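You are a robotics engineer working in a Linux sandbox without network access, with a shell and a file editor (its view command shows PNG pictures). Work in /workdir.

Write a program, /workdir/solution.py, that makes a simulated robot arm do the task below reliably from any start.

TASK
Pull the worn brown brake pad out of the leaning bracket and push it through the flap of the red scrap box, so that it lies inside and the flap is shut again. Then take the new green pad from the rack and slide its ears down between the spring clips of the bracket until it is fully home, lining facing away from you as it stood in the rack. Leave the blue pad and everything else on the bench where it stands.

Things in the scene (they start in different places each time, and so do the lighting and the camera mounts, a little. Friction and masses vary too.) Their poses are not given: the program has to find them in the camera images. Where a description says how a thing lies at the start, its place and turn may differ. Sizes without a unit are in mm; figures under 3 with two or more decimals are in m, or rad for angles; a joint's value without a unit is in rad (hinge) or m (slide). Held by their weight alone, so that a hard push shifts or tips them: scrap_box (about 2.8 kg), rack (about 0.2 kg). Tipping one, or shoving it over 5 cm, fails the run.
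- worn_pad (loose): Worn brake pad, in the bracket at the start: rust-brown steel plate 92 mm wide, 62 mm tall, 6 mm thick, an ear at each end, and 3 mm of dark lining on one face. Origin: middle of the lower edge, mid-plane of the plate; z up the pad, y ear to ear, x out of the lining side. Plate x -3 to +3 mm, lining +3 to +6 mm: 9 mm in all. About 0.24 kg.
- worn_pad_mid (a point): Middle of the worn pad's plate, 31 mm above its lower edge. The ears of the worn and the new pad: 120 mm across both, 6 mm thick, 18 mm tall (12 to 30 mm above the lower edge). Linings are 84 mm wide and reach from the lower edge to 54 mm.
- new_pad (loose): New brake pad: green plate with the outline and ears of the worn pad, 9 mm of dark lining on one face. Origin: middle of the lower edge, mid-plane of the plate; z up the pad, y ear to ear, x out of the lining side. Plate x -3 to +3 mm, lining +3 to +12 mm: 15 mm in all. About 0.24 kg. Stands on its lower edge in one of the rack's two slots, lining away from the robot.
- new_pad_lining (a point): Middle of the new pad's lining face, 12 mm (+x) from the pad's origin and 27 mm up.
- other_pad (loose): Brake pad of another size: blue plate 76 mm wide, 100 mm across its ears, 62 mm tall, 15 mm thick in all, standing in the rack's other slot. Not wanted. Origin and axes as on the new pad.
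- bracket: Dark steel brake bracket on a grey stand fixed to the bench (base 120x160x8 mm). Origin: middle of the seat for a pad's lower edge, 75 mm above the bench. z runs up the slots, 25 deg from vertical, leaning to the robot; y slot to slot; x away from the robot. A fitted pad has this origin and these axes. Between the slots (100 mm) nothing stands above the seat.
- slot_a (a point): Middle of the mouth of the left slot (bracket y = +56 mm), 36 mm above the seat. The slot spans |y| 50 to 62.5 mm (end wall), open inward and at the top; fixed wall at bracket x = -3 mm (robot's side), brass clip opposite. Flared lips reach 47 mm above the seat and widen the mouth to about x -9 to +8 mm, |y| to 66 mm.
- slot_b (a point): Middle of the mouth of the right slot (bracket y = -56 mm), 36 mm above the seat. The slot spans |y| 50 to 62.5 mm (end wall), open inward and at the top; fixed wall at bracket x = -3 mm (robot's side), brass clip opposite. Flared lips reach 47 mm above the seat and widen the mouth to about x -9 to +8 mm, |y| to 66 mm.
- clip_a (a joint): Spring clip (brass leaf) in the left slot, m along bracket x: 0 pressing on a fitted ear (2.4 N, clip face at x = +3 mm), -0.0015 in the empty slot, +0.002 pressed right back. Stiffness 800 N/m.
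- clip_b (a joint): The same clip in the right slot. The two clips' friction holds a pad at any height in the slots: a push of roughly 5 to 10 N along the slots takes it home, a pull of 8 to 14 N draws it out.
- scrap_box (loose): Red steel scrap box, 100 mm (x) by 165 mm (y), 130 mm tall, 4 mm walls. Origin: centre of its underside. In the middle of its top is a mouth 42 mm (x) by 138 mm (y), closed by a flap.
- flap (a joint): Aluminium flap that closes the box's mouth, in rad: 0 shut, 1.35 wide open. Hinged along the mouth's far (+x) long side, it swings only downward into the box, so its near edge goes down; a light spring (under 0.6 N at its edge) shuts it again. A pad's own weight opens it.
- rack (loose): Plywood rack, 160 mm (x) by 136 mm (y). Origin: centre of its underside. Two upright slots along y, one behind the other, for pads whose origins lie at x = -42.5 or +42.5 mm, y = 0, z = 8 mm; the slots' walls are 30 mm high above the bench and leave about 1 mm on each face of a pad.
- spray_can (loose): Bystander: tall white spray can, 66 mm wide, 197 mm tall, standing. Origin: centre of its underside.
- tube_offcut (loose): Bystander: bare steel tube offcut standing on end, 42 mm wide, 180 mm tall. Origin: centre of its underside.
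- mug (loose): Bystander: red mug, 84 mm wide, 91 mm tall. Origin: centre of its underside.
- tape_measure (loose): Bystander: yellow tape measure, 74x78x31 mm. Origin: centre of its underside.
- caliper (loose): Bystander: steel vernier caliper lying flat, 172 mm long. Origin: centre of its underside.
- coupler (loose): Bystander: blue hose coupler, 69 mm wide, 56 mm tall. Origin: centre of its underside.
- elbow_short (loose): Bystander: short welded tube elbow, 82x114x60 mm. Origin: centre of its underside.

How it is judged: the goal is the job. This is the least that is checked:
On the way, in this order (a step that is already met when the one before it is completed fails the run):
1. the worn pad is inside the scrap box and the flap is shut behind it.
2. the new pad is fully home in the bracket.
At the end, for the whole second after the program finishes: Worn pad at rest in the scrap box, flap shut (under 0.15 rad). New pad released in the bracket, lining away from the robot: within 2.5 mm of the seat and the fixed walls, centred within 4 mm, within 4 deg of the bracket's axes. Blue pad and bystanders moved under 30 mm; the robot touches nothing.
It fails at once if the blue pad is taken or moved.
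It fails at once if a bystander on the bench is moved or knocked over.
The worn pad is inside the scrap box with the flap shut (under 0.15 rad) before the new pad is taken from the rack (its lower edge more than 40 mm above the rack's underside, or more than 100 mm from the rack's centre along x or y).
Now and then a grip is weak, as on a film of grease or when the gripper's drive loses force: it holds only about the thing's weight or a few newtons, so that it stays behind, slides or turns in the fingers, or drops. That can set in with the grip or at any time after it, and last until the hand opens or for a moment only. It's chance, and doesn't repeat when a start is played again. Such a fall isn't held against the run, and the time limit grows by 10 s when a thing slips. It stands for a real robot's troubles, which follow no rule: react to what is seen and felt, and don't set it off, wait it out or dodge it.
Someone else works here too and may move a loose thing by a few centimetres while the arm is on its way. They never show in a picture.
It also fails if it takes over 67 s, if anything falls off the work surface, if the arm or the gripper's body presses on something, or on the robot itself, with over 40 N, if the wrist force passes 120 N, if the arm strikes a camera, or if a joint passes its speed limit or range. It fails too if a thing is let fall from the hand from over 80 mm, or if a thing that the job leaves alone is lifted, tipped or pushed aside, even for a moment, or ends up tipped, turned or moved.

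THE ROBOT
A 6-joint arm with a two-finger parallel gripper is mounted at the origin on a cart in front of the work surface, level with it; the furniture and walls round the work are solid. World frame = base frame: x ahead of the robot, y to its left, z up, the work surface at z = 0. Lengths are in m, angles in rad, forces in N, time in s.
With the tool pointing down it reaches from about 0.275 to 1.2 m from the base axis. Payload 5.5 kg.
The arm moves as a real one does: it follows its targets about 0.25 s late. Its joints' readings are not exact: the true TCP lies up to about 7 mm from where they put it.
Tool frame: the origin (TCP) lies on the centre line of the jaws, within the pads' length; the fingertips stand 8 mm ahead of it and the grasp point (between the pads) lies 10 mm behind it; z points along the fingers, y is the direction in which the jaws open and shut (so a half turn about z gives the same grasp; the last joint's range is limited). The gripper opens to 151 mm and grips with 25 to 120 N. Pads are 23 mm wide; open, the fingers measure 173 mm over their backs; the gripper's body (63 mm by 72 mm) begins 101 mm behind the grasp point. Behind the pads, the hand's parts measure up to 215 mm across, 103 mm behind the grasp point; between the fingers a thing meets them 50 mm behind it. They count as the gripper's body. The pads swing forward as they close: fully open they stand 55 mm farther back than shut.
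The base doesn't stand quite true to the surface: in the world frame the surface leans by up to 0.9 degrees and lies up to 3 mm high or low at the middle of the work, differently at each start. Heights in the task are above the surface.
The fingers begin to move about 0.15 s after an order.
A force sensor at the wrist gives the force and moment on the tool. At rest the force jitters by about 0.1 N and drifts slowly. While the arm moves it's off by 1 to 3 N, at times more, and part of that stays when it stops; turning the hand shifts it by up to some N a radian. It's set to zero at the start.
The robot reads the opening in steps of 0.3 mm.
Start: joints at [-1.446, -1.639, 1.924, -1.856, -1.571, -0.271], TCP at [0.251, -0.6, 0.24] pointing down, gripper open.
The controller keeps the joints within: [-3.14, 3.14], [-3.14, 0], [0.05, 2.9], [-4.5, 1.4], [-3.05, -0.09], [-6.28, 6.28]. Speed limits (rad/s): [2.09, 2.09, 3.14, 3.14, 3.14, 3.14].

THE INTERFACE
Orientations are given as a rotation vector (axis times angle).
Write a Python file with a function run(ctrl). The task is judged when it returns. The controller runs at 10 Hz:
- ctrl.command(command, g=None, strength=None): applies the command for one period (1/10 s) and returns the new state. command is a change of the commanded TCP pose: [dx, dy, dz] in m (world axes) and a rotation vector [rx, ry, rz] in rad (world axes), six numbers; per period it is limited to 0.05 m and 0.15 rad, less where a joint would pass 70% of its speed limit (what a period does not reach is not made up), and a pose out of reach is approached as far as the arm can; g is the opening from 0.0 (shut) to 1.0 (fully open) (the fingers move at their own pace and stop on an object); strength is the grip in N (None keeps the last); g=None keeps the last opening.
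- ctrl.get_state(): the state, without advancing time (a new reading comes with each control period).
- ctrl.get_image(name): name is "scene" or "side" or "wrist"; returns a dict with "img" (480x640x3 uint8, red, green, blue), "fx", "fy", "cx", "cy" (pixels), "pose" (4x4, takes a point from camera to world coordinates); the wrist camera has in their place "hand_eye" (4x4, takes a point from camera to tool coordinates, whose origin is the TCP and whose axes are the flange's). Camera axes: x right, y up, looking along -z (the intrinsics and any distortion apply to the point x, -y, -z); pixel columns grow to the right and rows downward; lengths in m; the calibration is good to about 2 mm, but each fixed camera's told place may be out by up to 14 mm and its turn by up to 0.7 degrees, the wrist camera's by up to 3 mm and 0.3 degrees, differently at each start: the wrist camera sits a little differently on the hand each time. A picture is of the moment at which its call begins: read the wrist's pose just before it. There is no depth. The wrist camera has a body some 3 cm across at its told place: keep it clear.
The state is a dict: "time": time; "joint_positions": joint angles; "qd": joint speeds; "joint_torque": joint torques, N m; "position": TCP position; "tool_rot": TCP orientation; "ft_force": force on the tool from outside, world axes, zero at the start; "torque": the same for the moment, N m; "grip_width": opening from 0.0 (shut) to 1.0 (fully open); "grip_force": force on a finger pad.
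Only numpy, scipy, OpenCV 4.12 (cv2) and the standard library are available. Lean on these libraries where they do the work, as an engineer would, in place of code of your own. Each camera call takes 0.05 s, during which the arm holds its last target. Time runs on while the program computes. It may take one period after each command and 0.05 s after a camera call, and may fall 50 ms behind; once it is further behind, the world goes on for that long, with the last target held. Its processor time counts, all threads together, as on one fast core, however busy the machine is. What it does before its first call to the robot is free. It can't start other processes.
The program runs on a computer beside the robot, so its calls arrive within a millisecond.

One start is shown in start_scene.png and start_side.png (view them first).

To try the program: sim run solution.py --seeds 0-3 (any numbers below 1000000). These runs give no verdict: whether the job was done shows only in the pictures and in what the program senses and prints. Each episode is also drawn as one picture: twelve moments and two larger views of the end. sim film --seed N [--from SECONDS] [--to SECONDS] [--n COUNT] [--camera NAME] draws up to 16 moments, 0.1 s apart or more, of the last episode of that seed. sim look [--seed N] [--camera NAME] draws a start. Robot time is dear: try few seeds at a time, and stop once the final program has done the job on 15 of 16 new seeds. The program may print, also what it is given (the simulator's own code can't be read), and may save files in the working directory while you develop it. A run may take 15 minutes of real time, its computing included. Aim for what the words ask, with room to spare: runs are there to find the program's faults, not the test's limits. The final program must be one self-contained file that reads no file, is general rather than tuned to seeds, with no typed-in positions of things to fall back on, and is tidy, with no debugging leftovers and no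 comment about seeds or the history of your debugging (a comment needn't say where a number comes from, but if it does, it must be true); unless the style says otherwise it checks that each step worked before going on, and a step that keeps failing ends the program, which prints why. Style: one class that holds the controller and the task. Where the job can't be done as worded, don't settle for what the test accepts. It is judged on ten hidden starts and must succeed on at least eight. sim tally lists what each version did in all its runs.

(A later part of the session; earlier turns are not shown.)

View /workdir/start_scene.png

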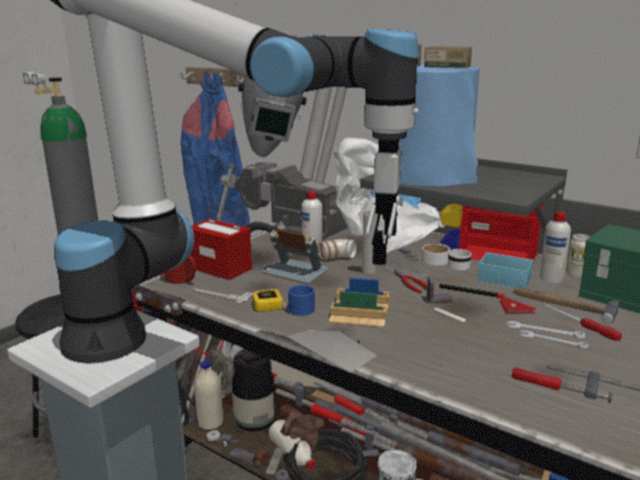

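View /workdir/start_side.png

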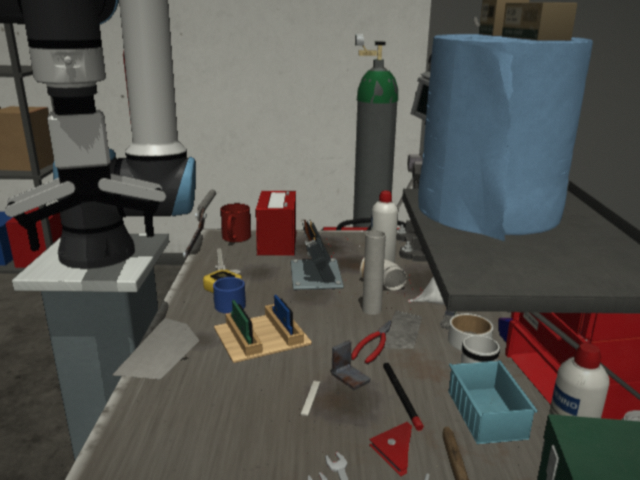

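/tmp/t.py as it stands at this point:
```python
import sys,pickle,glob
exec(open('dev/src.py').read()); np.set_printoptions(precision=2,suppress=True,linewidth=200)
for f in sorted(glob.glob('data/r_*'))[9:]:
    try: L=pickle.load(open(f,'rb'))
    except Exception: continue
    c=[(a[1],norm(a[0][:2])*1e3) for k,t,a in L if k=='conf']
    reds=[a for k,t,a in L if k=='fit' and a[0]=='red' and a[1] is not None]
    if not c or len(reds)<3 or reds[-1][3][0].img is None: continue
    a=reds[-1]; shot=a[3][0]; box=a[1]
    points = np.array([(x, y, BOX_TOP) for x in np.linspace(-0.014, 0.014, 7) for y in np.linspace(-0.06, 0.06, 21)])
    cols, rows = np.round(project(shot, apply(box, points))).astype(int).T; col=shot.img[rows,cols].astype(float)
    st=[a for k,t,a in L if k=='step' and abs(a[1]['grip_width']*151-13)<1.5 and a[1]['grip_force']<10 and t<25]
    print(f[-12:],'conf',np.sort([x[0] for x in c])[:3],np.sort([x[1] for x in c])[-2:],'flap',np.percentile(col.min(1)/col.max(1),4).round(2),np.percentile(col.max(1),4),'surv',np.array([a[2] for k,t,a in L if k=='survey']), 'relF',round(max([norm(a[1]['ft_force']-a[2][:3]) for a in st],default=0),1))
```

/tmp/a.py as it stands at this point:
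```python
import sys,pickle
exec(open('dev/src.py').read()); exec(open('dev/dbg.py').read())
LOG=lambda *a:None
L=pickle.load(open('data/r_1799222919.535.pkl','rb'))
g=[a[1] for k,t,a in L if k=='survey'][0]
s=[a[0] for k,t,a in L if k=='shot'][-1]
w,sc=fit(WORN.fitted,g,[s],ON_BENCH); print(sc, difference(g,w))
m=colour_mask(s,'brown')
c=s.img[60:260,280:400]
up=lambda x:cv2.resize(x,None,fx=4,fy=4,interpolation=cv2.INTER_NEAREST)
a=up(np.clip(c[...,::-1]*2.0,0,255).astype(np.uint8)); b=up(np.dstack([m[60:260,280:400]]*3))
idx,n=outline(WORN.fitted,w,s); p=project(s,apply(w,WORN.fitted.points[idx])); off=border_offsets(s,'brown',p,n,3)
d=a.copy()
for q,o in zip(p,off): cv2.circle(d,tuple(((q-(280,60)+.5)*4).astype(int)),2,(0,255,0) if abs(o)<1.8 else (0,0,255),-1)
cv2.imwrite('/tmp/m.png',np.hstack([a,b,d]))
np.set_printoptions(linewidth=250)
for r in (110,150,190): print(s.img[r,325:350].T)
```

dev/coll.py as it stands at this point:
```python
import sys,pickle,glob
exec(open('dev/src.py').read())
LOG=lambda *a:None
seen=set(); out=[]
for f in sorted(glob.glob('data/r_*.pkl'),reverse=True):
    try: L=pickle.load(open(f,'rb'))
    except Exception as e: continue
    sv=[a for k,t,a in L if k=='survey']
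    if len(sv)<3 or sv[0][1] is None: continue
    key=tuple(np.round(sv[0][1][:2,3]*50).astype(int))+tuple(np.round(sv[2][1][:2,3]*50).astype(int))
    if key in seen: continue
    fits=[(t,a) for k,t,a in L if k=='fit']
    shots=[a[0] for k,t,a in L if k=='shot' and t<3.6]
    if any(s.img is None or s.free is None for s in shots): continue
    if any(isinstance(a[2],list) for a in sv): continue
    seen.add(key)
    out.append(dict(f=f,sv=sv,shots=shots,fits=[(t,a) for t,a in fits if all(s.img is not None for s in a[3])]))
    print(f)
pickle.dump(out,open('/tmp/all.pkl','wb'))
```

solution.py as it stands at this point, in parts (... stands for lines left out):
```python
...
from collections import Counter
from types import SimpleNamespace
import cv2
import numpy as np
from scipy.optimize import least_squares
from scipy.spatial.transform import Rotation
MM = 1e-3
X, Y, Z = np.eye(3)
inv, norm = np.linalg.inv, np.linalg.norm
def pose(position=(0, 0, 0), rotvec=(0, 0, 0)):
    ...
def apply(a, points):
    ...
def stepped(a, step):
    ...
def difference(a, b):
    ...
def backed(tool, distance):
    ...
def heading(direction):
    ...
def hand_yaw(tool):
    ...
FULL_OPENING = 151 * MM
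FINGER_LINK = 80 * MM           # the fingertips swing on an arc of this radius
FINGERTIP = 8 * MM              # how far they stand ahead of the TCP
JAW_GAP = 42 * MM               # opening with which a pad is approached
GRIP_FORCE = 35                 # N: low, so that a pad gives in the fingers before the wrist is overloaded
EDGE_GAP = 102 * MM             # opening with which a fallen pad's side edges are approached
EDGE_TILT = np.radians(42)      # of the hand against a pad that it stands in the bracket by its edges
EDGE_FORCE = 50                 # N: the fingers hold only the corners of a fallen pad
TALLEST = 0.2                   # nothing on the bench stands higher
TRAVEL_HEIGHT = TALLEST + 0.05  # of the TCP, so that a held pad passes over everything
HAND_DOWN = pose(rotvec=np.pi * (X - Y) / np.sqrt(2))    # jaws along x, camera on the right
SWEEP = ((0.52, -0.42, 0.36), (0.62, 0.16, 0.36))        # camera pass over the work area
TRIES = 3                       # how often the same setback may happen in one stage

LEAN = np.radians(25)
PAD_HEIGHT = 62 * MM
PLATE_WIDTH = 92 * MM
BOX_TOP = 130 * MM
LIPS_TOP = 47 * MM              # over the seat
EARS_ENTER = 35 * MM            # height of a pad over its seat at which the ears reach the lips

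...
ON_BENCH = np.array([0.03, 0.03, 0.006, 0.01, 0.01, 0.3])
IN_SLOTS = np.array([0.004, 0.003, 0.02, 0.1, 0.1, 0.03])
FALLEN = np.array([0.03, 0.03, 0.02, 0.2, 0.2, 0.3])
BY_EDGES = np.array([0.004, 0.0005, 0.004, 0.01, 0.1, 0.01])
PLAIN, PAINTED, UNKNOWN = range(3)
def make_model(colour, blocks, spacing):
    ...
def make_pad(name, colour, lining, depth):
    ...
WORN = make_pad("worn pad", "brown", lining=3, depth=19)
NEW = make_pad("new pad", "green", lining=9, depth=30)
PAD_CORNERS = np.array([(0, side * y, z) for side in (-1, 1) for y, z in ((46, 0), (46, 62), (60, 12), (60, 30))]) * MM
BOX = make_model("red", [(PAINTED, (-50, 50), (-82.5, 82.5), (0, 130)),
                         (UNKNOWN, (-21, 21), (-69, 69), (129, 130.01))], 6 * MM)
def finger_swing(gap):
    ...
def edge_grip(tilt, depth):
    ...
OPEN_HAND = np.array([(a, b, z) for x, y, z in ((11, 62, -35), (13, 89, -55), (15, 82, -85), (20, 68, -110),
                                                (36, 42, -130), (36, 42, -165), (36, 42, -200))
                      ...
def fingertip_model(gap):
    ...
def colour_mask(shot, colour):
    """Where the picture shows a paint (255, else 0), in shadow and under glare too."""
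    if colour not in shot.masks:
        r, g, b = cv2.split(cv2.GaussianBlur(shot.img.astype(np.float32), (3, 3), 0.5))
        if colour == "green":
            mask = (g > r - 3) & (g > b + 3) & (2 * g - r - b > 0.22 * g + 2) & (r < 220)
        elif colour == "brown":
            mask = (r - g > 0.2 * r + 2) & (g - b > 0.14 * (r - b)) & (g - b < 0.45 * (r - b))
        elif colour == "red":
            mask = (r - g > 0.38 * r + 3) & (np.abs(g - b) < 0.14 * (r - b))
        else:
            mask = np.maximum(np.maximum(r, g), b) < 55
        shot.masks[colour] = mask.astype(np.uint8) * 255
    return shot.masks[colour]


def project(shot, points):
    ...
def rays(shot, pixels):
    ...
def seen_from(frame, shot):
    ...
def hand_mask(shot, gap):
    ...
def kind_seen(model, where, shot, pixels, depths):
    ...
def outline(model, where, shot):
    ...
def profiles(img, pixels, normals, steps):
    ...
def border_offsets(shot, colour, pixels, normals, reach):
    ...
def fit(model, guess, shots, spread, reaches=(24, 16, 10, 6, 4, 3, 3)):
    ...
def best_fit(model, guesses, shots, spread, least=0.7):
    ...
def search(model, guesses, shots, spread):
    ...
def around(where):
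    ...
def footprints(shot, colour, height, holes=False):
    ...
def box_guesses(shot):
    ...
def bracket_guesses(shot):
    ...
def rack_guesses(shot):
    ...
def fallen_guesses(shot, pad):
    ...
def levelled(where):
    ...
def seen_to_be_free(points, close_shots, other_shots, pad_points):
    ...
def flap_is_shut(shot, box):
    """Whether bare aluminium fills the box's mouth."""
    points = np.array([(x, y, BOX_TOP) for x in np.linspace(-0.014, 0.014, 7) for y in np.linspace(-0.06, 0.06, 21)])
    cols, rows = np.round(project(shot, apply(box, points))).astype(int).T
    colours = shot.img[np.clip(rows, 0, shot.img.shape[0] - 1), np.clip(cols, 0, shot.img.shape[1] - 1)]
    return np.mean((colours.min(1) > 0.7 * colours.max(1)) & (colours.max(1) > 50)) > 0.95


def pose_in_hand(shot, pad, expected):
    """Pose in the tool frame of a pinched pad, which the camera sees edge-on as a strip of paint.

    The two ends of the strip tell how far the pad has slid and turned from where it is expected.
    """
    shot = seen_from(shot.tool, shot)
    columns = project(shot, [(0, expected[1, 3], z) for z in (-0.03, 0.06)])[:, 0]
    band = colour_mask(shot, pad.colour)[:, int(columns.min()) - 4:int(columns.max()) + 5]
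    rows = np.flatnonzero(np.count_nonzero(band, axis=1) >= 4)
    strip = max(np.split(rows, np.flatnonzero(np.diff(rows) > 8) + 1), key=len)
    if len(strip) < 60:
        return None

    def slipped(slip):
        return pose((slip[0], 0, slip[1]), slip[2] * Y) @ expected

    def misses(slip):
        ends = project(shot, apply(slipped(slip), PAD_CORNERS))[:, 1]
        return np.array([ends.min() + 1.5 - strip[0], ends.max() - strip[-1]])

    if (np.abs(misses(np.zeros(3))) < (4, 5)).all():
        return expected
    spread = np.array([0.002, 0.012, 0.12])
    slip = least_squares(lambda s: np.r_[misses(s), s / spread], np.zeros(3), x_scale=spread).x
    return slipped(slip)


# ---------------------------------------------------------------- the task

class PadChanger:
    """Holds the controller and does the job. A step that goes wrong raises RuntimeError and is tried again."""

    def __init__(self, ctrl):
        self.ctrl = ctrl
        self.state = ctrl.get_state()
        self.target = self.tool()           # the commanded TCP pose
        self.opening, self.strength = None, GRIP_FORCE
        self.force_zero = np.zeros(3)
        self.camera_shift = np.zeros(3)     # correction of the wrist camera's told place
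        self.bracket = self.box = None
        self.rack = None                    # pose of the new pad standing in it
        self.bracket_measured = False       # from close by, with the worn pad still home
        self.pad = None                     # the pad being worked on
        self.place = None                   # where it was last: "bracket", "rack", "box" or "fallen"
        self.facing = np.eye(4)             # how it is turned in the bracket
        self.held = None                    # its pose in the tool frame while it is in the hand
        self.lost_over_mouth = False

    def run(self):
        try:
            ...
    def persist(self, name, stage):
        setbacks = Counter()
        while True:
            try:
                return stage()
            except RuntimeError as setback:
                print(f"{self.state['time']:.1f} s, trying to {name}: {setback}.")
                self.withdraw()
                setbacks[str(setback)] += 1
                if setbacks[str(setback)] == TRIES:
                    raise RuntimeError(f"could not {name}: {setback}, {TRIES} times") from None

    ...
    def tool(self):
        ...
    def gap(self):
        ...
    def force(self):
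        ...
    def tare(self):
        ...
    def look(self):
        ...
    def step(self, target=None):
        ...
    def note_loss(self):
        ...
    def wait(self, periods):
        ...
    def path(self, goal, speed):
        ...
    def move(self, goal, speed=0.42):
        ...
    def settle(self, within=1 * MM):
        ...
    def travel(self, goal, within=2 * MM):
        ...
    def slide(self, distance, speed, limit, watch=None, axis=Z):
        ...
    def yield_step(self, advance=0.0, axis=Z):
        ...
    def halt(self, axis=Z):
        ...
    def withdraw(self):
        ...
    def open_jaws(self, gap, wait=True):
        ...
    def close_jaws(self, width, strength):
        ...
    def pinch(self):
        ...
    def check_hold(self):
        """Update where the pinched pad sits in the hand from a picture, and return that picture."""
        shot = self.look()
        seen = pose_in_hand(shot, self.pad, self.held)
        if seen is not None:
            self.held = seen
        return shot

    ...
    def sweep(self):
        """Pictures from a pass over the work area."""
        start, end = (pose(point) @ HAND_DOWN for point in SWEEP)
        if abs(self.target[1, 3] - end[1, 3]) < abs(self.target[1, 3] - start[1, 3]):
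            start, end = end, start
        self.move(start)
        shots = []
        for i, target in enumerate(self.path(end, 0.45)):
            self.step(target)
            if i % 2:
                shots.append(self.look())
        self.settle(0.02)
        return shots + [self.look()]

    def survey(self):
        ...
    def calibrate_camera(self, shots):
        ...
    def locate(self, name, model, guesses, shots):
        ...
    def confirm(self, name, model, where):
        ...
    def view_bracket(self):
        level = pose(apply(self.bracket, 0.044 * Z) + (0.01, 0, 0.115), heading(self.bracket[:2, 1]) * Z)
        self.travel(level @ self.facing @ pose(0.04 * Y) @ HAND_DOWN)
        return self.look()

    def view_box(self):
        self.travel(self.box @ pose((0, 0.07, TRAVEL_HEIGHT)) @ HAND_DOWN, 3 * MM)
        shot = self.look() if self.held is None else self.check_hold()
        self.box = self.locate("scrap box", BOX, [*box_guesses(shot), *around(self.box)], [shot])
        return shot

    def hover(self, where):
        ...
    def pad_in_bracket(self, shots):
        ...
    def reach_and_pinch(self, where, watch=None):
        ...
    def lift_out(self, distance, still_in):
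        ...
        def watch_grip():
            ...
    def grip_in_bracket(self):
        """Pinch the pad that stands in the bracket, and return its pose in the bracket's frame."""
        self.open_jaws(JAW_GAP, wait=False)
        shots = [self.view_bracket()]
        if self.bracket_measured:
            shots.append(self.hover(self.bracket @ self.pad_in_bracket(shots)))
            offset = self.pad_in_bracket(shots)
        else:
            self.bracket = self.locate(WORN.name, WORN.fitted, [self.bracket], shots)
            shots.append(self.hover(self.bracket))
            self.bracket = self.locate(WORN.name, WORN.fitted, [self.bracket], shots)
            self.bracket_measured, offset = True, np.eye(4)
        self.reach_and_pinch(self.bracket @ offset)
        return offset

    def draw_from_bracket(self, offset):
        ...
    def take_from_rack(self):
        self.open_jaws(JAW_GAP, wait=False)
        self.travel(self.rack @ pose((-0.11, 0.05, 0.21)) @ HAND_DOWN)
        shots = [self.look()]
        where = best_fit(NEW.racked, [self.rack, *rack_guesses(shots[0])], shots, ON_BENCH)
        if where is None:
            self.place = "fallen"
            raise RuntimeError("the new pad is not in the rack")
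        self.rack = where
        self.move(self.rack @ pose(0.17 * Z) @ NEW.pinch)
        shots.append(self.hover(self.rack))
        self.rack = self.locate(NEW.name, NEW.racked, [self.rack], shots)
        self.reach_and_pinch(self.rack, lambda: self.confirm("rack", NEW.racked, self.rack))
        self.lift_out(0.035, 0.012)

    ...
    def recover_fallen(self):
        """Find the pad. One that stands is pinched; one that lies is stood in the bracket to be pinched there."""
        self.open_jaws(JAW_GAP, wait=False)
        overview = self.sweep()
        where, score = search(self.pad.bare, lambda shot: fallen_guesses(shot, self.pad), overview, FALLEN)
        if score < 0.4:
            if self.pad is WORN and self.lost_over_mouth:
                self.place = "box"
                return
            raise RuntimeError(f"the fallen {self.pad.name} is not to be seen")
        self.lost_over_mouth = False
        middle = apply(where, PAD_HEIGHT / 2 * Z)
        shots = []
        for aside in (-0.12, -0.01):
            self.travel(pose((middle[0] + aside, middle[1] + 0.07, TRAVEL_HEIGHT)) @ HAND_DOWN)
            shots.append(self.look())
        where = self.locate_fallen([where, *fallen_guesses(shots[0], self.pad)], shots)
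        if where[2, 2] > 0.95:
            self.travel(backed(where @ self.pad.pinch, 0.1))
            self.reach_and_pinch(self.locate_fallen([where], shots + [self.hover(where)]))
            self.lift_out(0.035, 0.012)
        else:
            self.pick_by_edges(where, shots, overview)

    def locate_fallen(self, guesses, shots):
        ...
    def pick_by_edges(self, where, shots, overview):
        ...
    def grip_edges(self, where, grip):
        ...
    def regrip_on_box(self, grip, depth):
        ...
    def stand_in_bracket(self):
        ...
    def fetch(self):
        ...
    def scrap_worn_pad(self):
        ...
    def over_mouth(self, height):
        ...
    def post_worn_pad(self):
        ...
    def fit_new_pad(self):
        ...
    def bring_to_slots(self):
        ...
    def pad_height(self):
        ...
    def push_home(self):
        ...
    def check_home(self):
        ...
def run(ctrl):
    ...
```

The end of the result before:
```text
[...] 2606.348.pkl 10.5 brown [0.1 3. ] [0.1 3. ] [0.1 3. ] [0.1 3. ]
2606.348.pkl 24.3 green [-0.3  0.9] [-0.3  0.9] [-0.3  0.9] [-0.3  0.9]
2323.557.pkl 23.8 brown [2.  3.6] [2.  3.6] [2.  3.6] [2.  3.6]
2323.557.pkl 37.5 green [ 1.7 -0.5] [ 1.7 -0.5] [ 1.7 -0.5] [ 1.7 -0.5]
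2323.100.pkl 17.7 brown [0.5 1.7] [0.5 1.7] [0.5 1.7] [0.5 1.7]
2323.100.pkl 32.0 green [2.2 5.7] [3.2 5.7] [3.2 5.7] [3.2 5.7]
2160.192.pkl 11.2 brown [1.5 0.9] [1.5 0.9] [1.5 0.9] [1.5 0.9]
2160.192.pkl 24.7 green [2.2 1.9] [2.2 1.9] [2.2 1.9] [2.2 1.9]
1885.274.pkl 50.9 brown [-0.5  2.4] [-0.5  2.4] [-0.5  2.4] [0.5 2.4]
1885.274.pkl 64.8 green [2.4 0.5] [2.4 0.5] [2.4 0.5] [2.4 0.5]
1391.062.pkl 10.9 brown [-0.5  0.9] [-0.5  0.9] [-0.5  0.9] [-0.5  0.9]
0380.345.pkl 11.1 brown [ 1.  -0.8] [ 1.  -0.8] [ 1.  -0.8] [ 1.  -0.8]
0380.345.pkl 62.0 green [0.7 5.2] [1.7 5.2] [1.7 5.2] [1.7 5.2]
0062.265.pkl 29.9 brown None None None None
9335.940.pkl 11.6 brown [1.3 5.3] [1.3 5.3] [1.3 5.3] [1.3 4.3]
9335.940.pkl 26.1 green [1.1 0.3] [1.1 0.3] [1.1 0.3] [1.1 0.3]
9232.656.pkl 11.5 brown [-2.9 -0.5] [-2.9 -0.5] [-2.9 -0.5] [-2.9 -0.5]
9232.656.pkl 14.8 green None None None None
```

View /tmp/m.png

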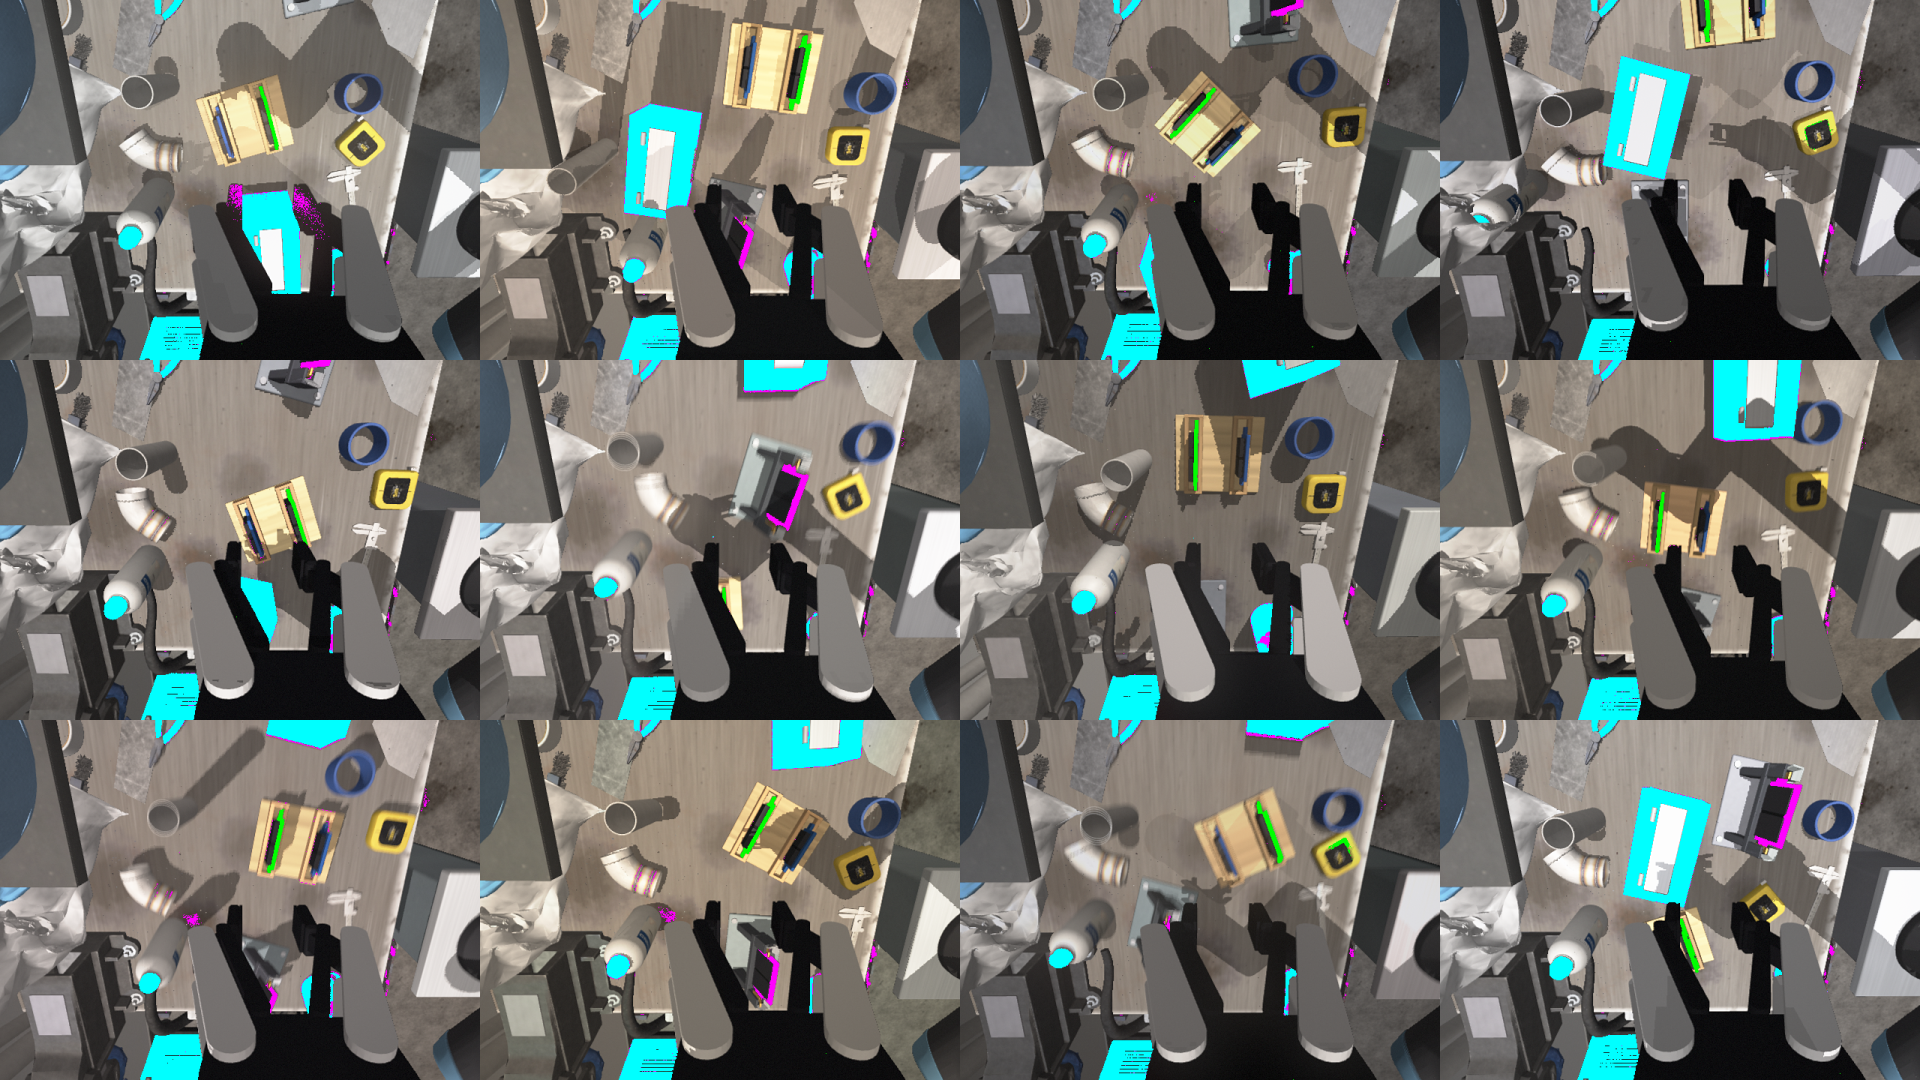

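```bash
cd /workdir; python3 - <<'E'
s=open('dev/src.py').read()
def r(a,b):
    global s
    assert s.count(a)==1,a
    s=s.replace(a,b)
r('(2 * g - r - b > 0.22 * g + 2)','(2 * g - r - b > np.maximum(0.18 * g - 1, 8))')
r('(r - g > 0.2 * r + 2)','(r - g > np.maximum(0.2 * r - 3, 7))')
r('(r - g > 0.38 * r + 3)','(r - g > 0.28 * r + 3)')
r('ends.min() + 1.5 - strip[0], ends.max() - strip[-1]','ends.min() + 0.5 - strip[0], ends.max() - 1.5 - strip[-1]')
r('''TRIES = 3                       # how often the same setback may happen in one stage
''','''TRIES = 3                       # how often the same setback may happen in one stage
VANTAGES = ((0, 0, 0), (-0.035, 0, 0.01), (0.03, -0.02, 0.01))    # viewpoint shifts from try to try, against glare
''')
r('''        self.lost_over_mouth = False

    def run(self):''','''        self.lost_over_mouth = False
        self.vantage = np.eye(4)            # shift of the viewpoints in this try

    def run(self):''')
r('''        while True:
            try:
                return stage()''','''        while True:
            self.vantage = pose(VANTAGES[sum(setbacks.values()) % len(VANTAGES)])
            try:
                return stage()''')
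r('start, end = (pose(point) @ HAND_DOWN for point in SWEEP)','start, end = (self.vantage @ pose(point) @ HAND_DOWN for point in SWEEP)')
r('self.travel(level @ self.facing @ pose(0.04 * Y) @ HAND_DOWN)','self.travel(self.vantage @ level @ self.facing @ pose(0.04 * Y) @ HAND_DOWN)')
r('self.travel(self.box @ pose((0, 0.07, TRAVEL_HEIGHT)) @ HAND_DOWN, 3 * MM)','self.travel(self.vantage @ self.box @ pose((0, 0.07, TRAVEL_HEIGHT)) @ HAND_DOWN, 3 * MM)')
r('self.travel(self.rack @ pose((-0.11, 0.05, 0.21)) @ HAND_DOWN)','self.travel(self.vantage @ self.rack @ pose((-0.11, 0.05, 0.21)) @ HAND_DOWN)')
r('''            self.bracket = self.locate(WORN.name, WORN.fitted, [self.bracket], shots)
            shots.append(self.hover(self.bracket))''','''            self.bracket = self.locate(WORN.name, WORN.fitted, [self.bracket, *bracket_guesses(shots[0])], shots)
            shots.append(self.hover(self.bracket))''')
open('dev/src.py','w').write(s)
E
cat > dev/vant.py <<'E'
_pers=PadChanger.persist
_loc=PadChanger.locate
_n=Counter()
def _l(self,name,*a):
    w=_loc(self,name,*a)
    _n[name]+=1
    if (name=='worn pad' and _n[name] in VW) or (name=='scrap box' and _n[name] in VB) or (name=='new pad' and _n[name] in VN): raise RuntimeError('test '+name)
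    return w
PadChanger.locate=_l
E
(cat dev/src.py dev/wrap.py; echo "VW=(1,);VB=(1,);VN=(1,2)"; cat dev/vant.py) > dev/d.py; sim run dev/d.py --seeds 103,25
```

```text
seed 103: ran (44.77 s, 0.37 s of it while the program computed)
  peaks (forces smoothed over 0.04 s; joint_speed as a share of its limit): {'wrist_N': 29.88, 'joint_speed': 0.51}; upsets: ['scrap_box was moved 18 mm at 12.3 s']
  printed:
    3.3 cal [ 2.29 -1.64  0.  ] 0.743
    3.3 survey worn pad [ 459.83 -487.96   75.08] ypr [ 12.07 -25.01  -0.02] 0.991
    3.3 survey scrap box [521.41  16.01  -0.27] ypr [ 5.38 -0.54  0.04] 1.0
    3.3 survey new pad [ 527.18 -229.22    8.17] ypr [16.55 -0.06 -0.01] 1.0
    6.0 fit brown [ 461.73 -491.39   74.25] ypr [ 12.17 -24.99  -0.02] 1.0
    6.0 s, trying to scrap the worn pad: test worn pad.
    6.6 fit brown [ 461.92 -491.54   73.89] ypr [ 12.11 -24.99  -0.09] 0.99
    7.9 fit brown [ 461.95 -491.58   74.42] ypr [ 12.48 -25.    -0.27] 0.96
    12.9 hold [1.74 4.32]
    12.9 fit red [522.02  -5.54   0.34] ypr [ 5.4  -0.02 -0.  ] 0.913
    12.9 s, trying to scrap the worn pad: test scrap box.
    13.9 hold [1.74 5.32]
    13.9 slipped [0.13 5.22 6.86]
    13.9 fit red [523.34  -5.08   0.3 ] ypr [ 5.3  -0.6   0.11] 0.956
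    15.1 fit red [523.53  -5.54   0.39] ypr [ 5.36 -0.61 -0.1 ] 0.981
    19.5 fit red [521.97  -5.12  -0.1 ] ypr [ 5.26 -0.11  0.12] 1.0
    21.0 fit green [ 529.   -232.72    7.19] ypr [16.75 -0.13 -0.01] 1.0
    22.8 fit green [ 529.41 -232.06    5.92] ypr [16.69 -0.21  0.03] 1.0
    22.8 s, trying to fit the new pad: test new pad.
    25.2 fit green [ 528.9 -232.8    7.5] ypr [16.58 -0.13 -0.02] 1.0
    27.0 fit green [ 529.34 -231.81    5.91] ypr [16.53 -0.22 -0.03] 1.0
    27.0 s, trying to fit the new pad: test new pad.
    29.0 fit green [ 529.03 -232.12    6.72] ypr [16.6  -0.21 -0.06] 1.0
    30.7 fit green [ 529.25 -231.43    5.62] ypr [16.6  -0.28 -0.13] 1.0
    35.5 hold [ 1.54 -1.66]
    39.6 seat False -0.002
    40.6 seat2 -0.002
    43.4 fit green [-0.95 -1.02  0.18] ypr [ 0.05  0.69 -0.3 ] 0.985
    Done: the worn pad is in the scrap box and the new pad is home.
    data/r_1799223166.126.pkl
seed 25: ran (33.7 s, 0.3 s of it while the program computed)
  peaks (forces smoothed over 0.04 s; joint_speed as a share of its limit): {'wrist_N': 25.57, 'joint_speed': 0.4}
  printed:
    3.3 cal [2.03 1.81 0.  ] 0.87
    3.3 survey worn pad [ 568.69 -281.79   75.06] ypr [ -4.68 -24.99  -0.01] 1.0
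    3.3 survey scrap box [455.33 -67.31   2.64] ypr [ 9.69  0.06 -0.17] 1.0
    3.3 survey new pad [679.63 -19.12   8.38] ypr [-10.25  -0.     0.01] 1.0
    5.5 fit brown [ 566.47 -286.41   78.48] ypr [ -4.81 -24.95  -0.1 ] 1.0
    5.5 s, trying to scrap the worn pad: test worn pad.
    6.1 fit brown [ 566.67 -286.49   78.17] ypr [ -4.83 -24.92  -0.11] 1.0
    7.5 fit brown [ 566.54 -286.6    79.34] ypr [ -4.33 -24.8   -0.36] 1.0
    11.8 hold [ 3.34 82.98]
    11.8 slipped [  -3.33  159.7  -423.1 ]
    11.8 fit red [454.44 -69.3    4.71] ypr [ 9.79 -0.02  0.01] 0.971
    11.8 s, trying to scrap the worn pad: test scrap box.
    12.7 hold [-5.64  4.59]
    12.7 slipped [ -0.11  32.3  -48.29]
    12.7 fit red [454.27 -69.55   4.62] ypr [ 9.72  0.07 -0.15] 0.951
    14.0 fit red [454.09 -69.88   4.68] ypr [ 9.72  0.21 -0.31] 0.983
    18.0 s, trying to scrap the worn pad: the pad is blocked on its way through the flap.
    19.7 hold [7.08 1.  ]
    19.7 slipped [  0.08 -18.58  42.29]
    19.7 fit red [454.14 -70.56   4.86] ypr [ 9.76  0.21 -0.31] 0.971
    21.1 fit red [453.93 -70.63   4.91] ypr [ 9.75  0.33 -0.32] 0.989
    24.9 s, trying to scrap the worn pad: the pad is blocked on its way through the flap.
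    26.6 hold [6.49 0.47]
    26.6 slipped [ -0.04 -16.73  40.41]
    26.6 fit red [455.1  -74.6    4.95] ypr [ 9.84 -0.    0.01] 0.962
    28.0 fit red [454.83 -75.13   4.9 ] ypr [ 9.79  0.2  -0.25] 0.985
    31.7 s, trying to scrap the worn pad: the pad is blocked on its way through the flap.
    Giving up: could not scrap the worn pad: the pad is blocked on its way through the flap, 3 times.
    data/r_1799223166.491.pkl
seed 25 drawn, picture: /workdir/pics/film_74_25.png
seed 103 drawn, picture: /workdir/pics/film_74_103.png
2 run
```

```bash
cd /workdir; cat > /tmp/a.py <<'E'
import sys,pickle
exec(open('dev/src.py').read())
LOG=lambda *a:None
ims=[]
for f in sys.argv[1:]:
  L=pickle.load(open(f,'rb'))
  for k,t,a in L:
    if k=='shot': last=a[0]
    if k=='hold' and last.img is not None and len(ims)<8:
        s=last; col='brown' if t<30 else 'green'
        c=s.img[40:400,290:380]; m=colour_mask(s,col)[40:400,290:380]
        up=lambda x:cv2.resize(x,None,fx=2,fy=2,interpolation=cv2.INTER_NEAREST)
        i=np.hstack([up(np.clip(c[...,::-1]*1.6,0,255).astype(np.uint8)),up(np.dstack([m]*3))]); cv2.putText(i,f'{t:.1f}',(5,20),0,.7,(0,255,255),2)
        ims.append(i)
        if abs(a[0][1])>20: print(s.img[200:340:8,330:352:3].reshape(18,-1))
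while len(ims)%4: ims.append(ims[0]*0)
cv2.imwrite('/tmp/m.png',np.vstack([np.hstack(ims[i:i+4]) for i in range(0,len(ims),4)]))
E
python3 /tmp/a.py data/r_1799223166.491.pkl data/r_1799223166.126.pkl
```

View /tmp/m.png

```text
[[208  52  47 223  58  54 221  53  49 222  57  52 198  53  49  49  48  49
   62  38  27 118  71  49]
 [211  51  48 223  57  53 222  55  51 222  55  51 162  45  43  50  48  49
   89  54  37 118  72  49]
 [134 126 114 140 131 120 137 129 117 136 126 115  90  85  78  48  48  47
  103  61  39 118  71  48]
 [140 129 118 144 133 121 139 128 117 134 118 106  74  56  51  44  44  45
  113  67  44 117  71  49]
 [115  38  33 112  41  32 105  39  33 102  38  33  58  37  36  44  43  43
  117  71  48 116  71  49]
 [116  39  34 111  38  31 108  41  32 104  39  32  61  39  40  42  42  44
  120  69  48 116  70  48]
 [121  45  39  19  20  22  17  16  21  14  15  15  19  17  18  13  13  10
   20  14  18  65  40  26]
 [200  68  57  18  22  24  22  18  22  17  18  22  15  13  16  15   8  17
   20  17  18  33  25  22]
 [ 79  36  20  24  22  26  14  15  16  20  20  22  21  18  19  20  15  19
   13  12  13  16  14  20]
 [ 16  16  15   8  11  13  16  15  15  21  20  21  19  20  20  21  21  24
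   18  19  20  20  19  22]
 [ 15  15  17   9   8  11  17  14  16  26  24  25  33  32  32  31  30  31
   27  24  26  25  22  26]
 [ 11  11  13  19  14  17  15  11  15  20  18  22  18  19  19  18  16  20
   26  26  25  26  24  26]
 [ 13   8  15  20  16  19  13  12  16  13  10  13  22  21  24  18  16  20
   25  25  24  19  22  22]
 [ 13   9  12  11  13  12  13   5   6  18  17  17  16  14  17  33  31  34
   22  21  25  17  17  21]
 [ 10  10  12  15  14  17  18  15  17  17  15  16  13  11  14  41  30  26
  123  74  50 122  76  52]
 [ 11  15  12  16  17  16  13  13  14  16  12  13  14  14  16  80  55  45
  124  73  51 126  76  55]
 [ 16  11  17  15  16  20  10  12  14  19  15  19  16  16  16   6   8   9
   88  50  30 111  64  42]
 [ 17  15  18  12  10  10  15  12  14  13  11  13  11  13  14   8  10  12
  119 110 101 121 113 103]]
```

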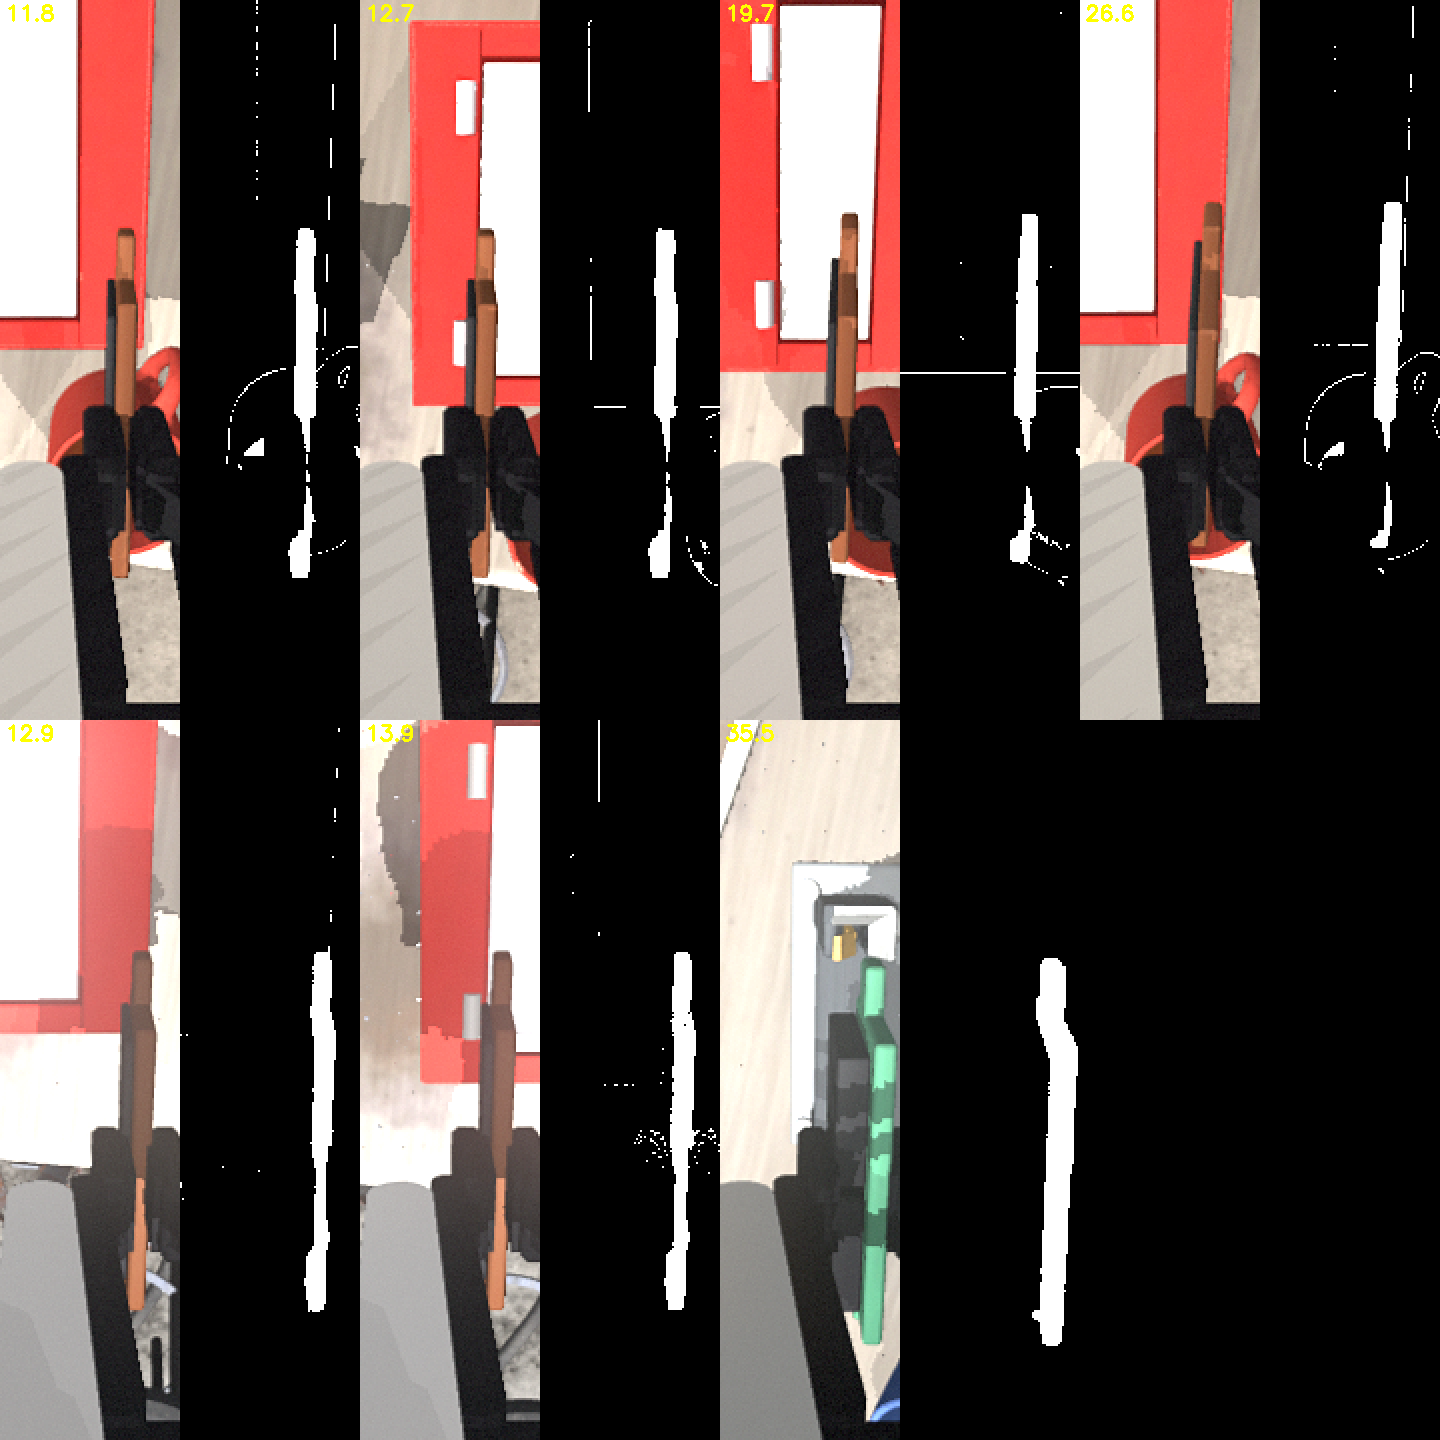

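```bash
cd /workdir; python3 - <<'E'
s=open('dev/src.py').read()
a=s.index('def pose_in_hand'); b=s.index('# ---------------------------------------------------------------- the task')
s=s[:a]+'''def pose_in_hand(shot, pad):
    """Pose in the tool frame of a pinched pad, which the camera sees edge-on as a strip of paint; None if unclear.

    The two ends of the strip tell how far the pad has slid and turned since it was pinched.
    The fingers may hide the strip's middle and its near end.
    """
    shot, pinched = seen_from(shot.tool, shot), inv(pad.pinch)
    columns = project(shot, [(0, pinched[1, 3], z) for z in (-0.03, 0.06)])[:, 0]
    band = slice(int(columns.min()) - 4, int(columns.max()) + 5)
    paint = cv2.morphologyEx(colour_mask(shot, pad.colour), cv2.MORPH_OPEN, np.ones((3, 3)))[:, band]
    first, last = np.sort(project(shot, [(-0.0115, 0, 0), (0.0115, 0, 0)])[:, 1]).astype(int) + (-10, 10)
    rows = np.union1d(np.flatnonzero(paint.any(axis=1)), np.arange(first, last))
    strip = next(part for part in np.split(rows, np.flatnonzero(np.diff(rows) > 8) + 1) if first in part)
    if strip[0] > first - 20:
        return None
    beyond = colour_mask(shot, "black")[strip[-1] + 2:strip[-1] + 6, band][:, paint[strip[-1]] > 0]
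    visible = np.array([True, strip[-1] >= last and np.count_nonzero(beyond) < 0.5 * beyond.size])

    def slipped(slip):
        return pose((slip[0], 0, slip[1]), slip[2] * Y) @ pinched

    def misses(slip):
        ends = project(shot, apply(slipped(slip), PAD_CORNERS))[:, 1]
        return np.array([ends.min() + 0.5 - strip[0], ends.max() - 1.5 - strip[-1]]) * visible

    LOG('hold', misses(np.zeros(3)), (first, last, strip[0], strip[-1]), visible)
    if (np.abs(misses(np.zeros(3))) < (4, 6)).all():
        return pinched
    spread = np.array([0.002, 0.012, 0.12])
    slip = least_squares(lambda s: np.r_[misses(s), s / spread], np.zeros(3), x_scale=spread).x
    LOG('slipped', slip)
    return slipped(slip) if abs(slip[1]) < 0.03 else None


'''+s[b:]
s=s.replace('pose_in_hand(shot, self.pad, self.held)','pose_in_hand(shot, self.pad)')
open('dev/src.py','w').write(s)
E
cat > /tmp/a.py <<'E'
import sys,pickle,glob
exec(open('dev/src.py').read())
np.set_printoptions(precision=1,suppress=True,linewidth=200,legacy='1.25')
def LOG(k,*a): print('  ',k,*[x*1e3 if k=='slipped' else x for x in a],end='')
for f in sorted(glob.glob('data/r_*.pkl'),reverse=True):
  try: L=pickle.load(open(f,'rb'))
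  except: continue
  for i,(k,t,a) in enumerate(L):
    if k=='shot': last=a[0]; st=a[1]
    if k=='hold' and last.img is not None:
        last.masks={}
        pad=WORN if st['grip_width']*151<10 else NEW
        print(f[-12:],round(t,1),pad.colour,'old',a[0],L[i+1][2][0]*1e3 if L[i+1][0]=='slipped' else '',end=''); r=pose_in_hand(last,pad); print(' NONE' if r is None else '')
E
python3 /tmp/a.py
```

```text
3166.491.pkl 11.8 brown old [ 3.3 83. ] [  -3.3  159.7 -423.1]   hold [ 3.3 11. ] (238, 293, 154, 328) [ True  True]   slipped [ 0.2 11.2  9.1]
3166.491.pkl 12.7 brown old [-5.6  4.6] [ -0.1  32.3 -48.3]   hold [ 2.3 11. ] (238, 293, 155, 328) [ True  True]   slipped [  0.1  12.  -11.9]
3166.491.pkl 19.7 brown old [7.1 1. ] [  0.1 -18.6  42.3]   hold [10.3 19. ] (238, 293, 147, 320) [ True  True]   slipped [  1.3  15.4 115.2]
3166.491.pkl 26.6 brown old [6.5 0.5] [ -0.  -16.7  40.4]   hold [16.3 26. ] (238, 293, 141, 313) [ True  True]   slipped [  2.9  18.1 201.9]
3166.126.pkl 12.9 brown old [1.7 4.3]    hold [1.7 4.3] (239, 293, 156, 335) [ True  True]
3166.126.pkl 13.9 brown old [1.7 5.3] [0.1 5.2 6.9]   hold [1.7 5.3] (239, 293, 156, 334) [ True  True]
3166.126.pkl 35.5 green old [ 1.5 -1.7]    hold [ 1.5 -1.7] (239, 293, 159, 352) [ True  True]
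2606.353.pkl 11.1 brown old [1.3 1.4]    hold [ 0.3 -0.1] (238, 293, 157, 339) [ True  True]
2606.353.pkl 24.9 green old [3.  1.4]    hold [ 2.  -1.1] (238, 293, 158, 351) [ True  True]
2606.351.pkl 12.3 brown old [1.1 2.3]    hold [ 0.1 -0. ] (238, 292, 157, 339) [ True False]
2606.351.pkl 26.1 green old [0.9 1.3]    hold [ 0.9 -0.2] (238, 292, 159, 350) [ True  True]
2606.348.pkl 10.5 brown old [0.1 3. ]    hold [-0.9  1.5] (233, 288, 153, 333) [ True  True]
2606.348.pkl 24.3 green old [-0.3  0.9]    hold [-0.3 -0.6] (233, 288, 155, 346) [ True  True]
2323.557.pkl 23.8 brown old [2.2 4.6]    hold [1.  2.1] (235, 290, 153, 334) [ True  True]
2323.557.pkl 37.5 green old [ 1.7 -0.5]    hold [ 0.7 -2. ] (235, 290, 156, 349) [ True  True]
2323.557.pkl 43.5 green old [ -1.3 -17.5] [  1.  -17.9  47.1]   hold [ -2.3 -19. ] (235, 290, 159, 366) [ True  True]   slipped [  0.8 -18.6  37. ]
2323.100.pkl 17.7 brown old [0.7 2.7]    hold [-0.5  0.2] (237, 292, 157, 338) [ True  True]
2323.100.pkl 32.0 green old [2.2 5.7] [ 0.3  4.9 16.5]   hold [2.2 4.2] (237, 292, 157, 345) [ True  True]
2323.100.pkl 38.1 green old [ -0.8 -10.3] [  0.6 -10.8  33.7]   hold [ -1.8 -11.8] (237, 292, 161, 361) [ True  True]   slipped [  0.4 -11.6  22.4]
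2160.192.pkl 11.2 brown old [1.7 1.9]    hold [ 0.5 -0. ] (236, 291, 155, 338) [ True False]
2160.192.pkl 24.7 green old [2.2 1.9]    hold [1.2 0.4] (236, 291, 157, 348) [ True  True]
2160.192.pkl 30.8 green old [2.2 6.9] [0.2 6.2 9.7]   hold [1.2 5.4] (236, 291, 157, 343) [ True  True]
2160.122.pkl 11.6 brown old [-0.3  2.7]    hold [-0.5  0.2] (237, 292, 157, 338) [ True  True]
2160.122.pkl 25.9 green old [ 2.2 -0.3]    hold [ 1.2 -1.8] (237, 292, 158, 351) [ True  True]
2160.122.pkl 32.0 green old [1.2 8.7] [ -0.1   9.1 -26. ]   hold [0.2 7.2] (237, 292, 159, 342) [ True  True]   slipped [ -0.3   8.  -40.1]
1885.434.pkl 56.7 brown old [0.5 0.8]    hold [ 0.3 -1.7] (235, 290, 154, 338) [ True  True]
1885.434.pkl 70.4 green old [2.  0.8]    hold [ 1.  -0.7] (235, 290, 156, 348) [ True  True]
1885.274.pkl 50.9 brown old [-0.2  3.3]    hold [-1.5  0.9] (241, 295, 161, 340) [ True  True]
1885.274.pkl 64.8 green old [2.4 0.5]    hold [ 1.4 -1. ] (241, 295, 161, 353) [ True  True]
1391.094.pkl 11.4 brown old [-0.2  3.3]    hold [-1.5  0.9] (241, 295, 161, 340) [ True  True]
1391.062.pkl 10.9 brown old [-0.2  1.9]    hold [-3.5 -0. ] (237, 291, 159, 338) [ True False]
0380.345.pkl 11.1 brown old [1.2 0.1]    hold [-0.  -2.3] (238, 292, 157, 341) [ True  True]
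0380.345.pkl 62.0 green old [0.7 5.2] [ -0.1   5.3 -14.7]   hold [0.7 3.7] (238, 292, 159, 346) [ True  True]
0062.265.pkl 29.9 green old [-0.1 -0.4]    hold [-0.1 -1.9] (236, 291, 158, 350) [ True  True]
9409.507.pkl 10.9 brown old [-0.3  1.4]    hold [-1.6 -1.1] (239, 294, 160, 341) [ True  True]
9409.507.pkl 13.6 brown old [0.7 1.4]    hold [-0.6 -1.1] (239, 294, 159, 341) [ True  True]
9409.507.pkl 27.4 green old [1.3 0.5]    hold [ 0.3 -2. ] (239, 294, 161, 353) [ True  True]
9406.776.pkl 11.6 brown old [0.2 0.6]    hold [-1.1 -1.8] (234, 289, 154, 337) [ True  True]
9406.776.pkl 25.8 green old [ 0.5 -0.4]    hold [-0.5 -2.9] (234, 289, 156, 349) [ True  True]
9335.940.pkl 11.6 brown old [1.5 6.3] [ 0.1  6.5 -2.5]   hold [0.3 3.8] (239, 293, 158, 336) [ True  True]
9335.940.pkl 26.1 green old [1.1 0.3]    hold [ 0.1 -1.2] (239, 293, 161, 352) [ True  True]
9328.319.pkl 10.9 brown old [-0.2  1.9]    hold [-3.5 -0. ] (237, 291, 159, 339) [ True False]
9328.319.pkl 24.6 green old [1.2 0.9]    hold [ 1.2 -0.6] (237, 291, 157, 349) [ True  True]
9318.904.pkl 11.1 brown old [1.2 0.1]    hold [-0.  -2.3] (238, 292, 157, 341) [ True  True]
9318.904.pkl 25.8 green old [0.7 1.2]    hold [-0.3 -0.3] (238, 292, 160, 350) [ True  True]
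9317.463.pkl 11.1 brown old [-1.6  4.6]    hold [0.2 2.1] (236, 291, 155, 335) [ True  True]
9317.463.pkl 25.1 green old [ 0.9 -0.4]    hold [-0.1 -1.9] (236, 291, 158, 350) [ True  True]
9232.656.pkl 11.5 brown old [-2.7  0.5]    hold [-40.9  -2. ] (236, 291, 196, 339) [ True  True]   slipped [  -7.7   33.5 -641.9] NONE
9232.656.pkl 14.8 brown old [-2.7  0.5]    hold [-3.9 -2. ] (236, 291, 159, 339) [ True  True]
9232.656.pkl 28.8 green old [0.8 0.5]    hold [-0.2 -2. ] (236, 291, 158, 350) [ True  True]
9232.621.pkl 11.5 brown old [0.6 2.3]    hold [ 0.3 -0.2] (239, 294, 158, 340) [ True  True]
9232.621.pkl 25.5 green old [2.1 6.4] [ 0.2  5.7 10.1]   hold [2.1 4.9] (239, 294, 159, 346) [ True  True]
9232.562.pkl 11.8 brown old [1.5 1.8]    hold [ 0.3 -0. ] (235, 290, 154, 338) [ True False]
9232.562.pkl 25.9 green old [2.  1.8]    hold [ 1.  -0.7] (235, 290, 156, 348) [ True  True]
9232.521.pkl 11.3 brown old [-0.2  3.3]    hold [-0.5  0.9] (241, 295, 160, 340) [ True  True]
9232.521.pkl 25.4 green old [2.4 1.5]    hold [ 1.4 -0. ] (241, 295, 161, 352) [ True  True]
```

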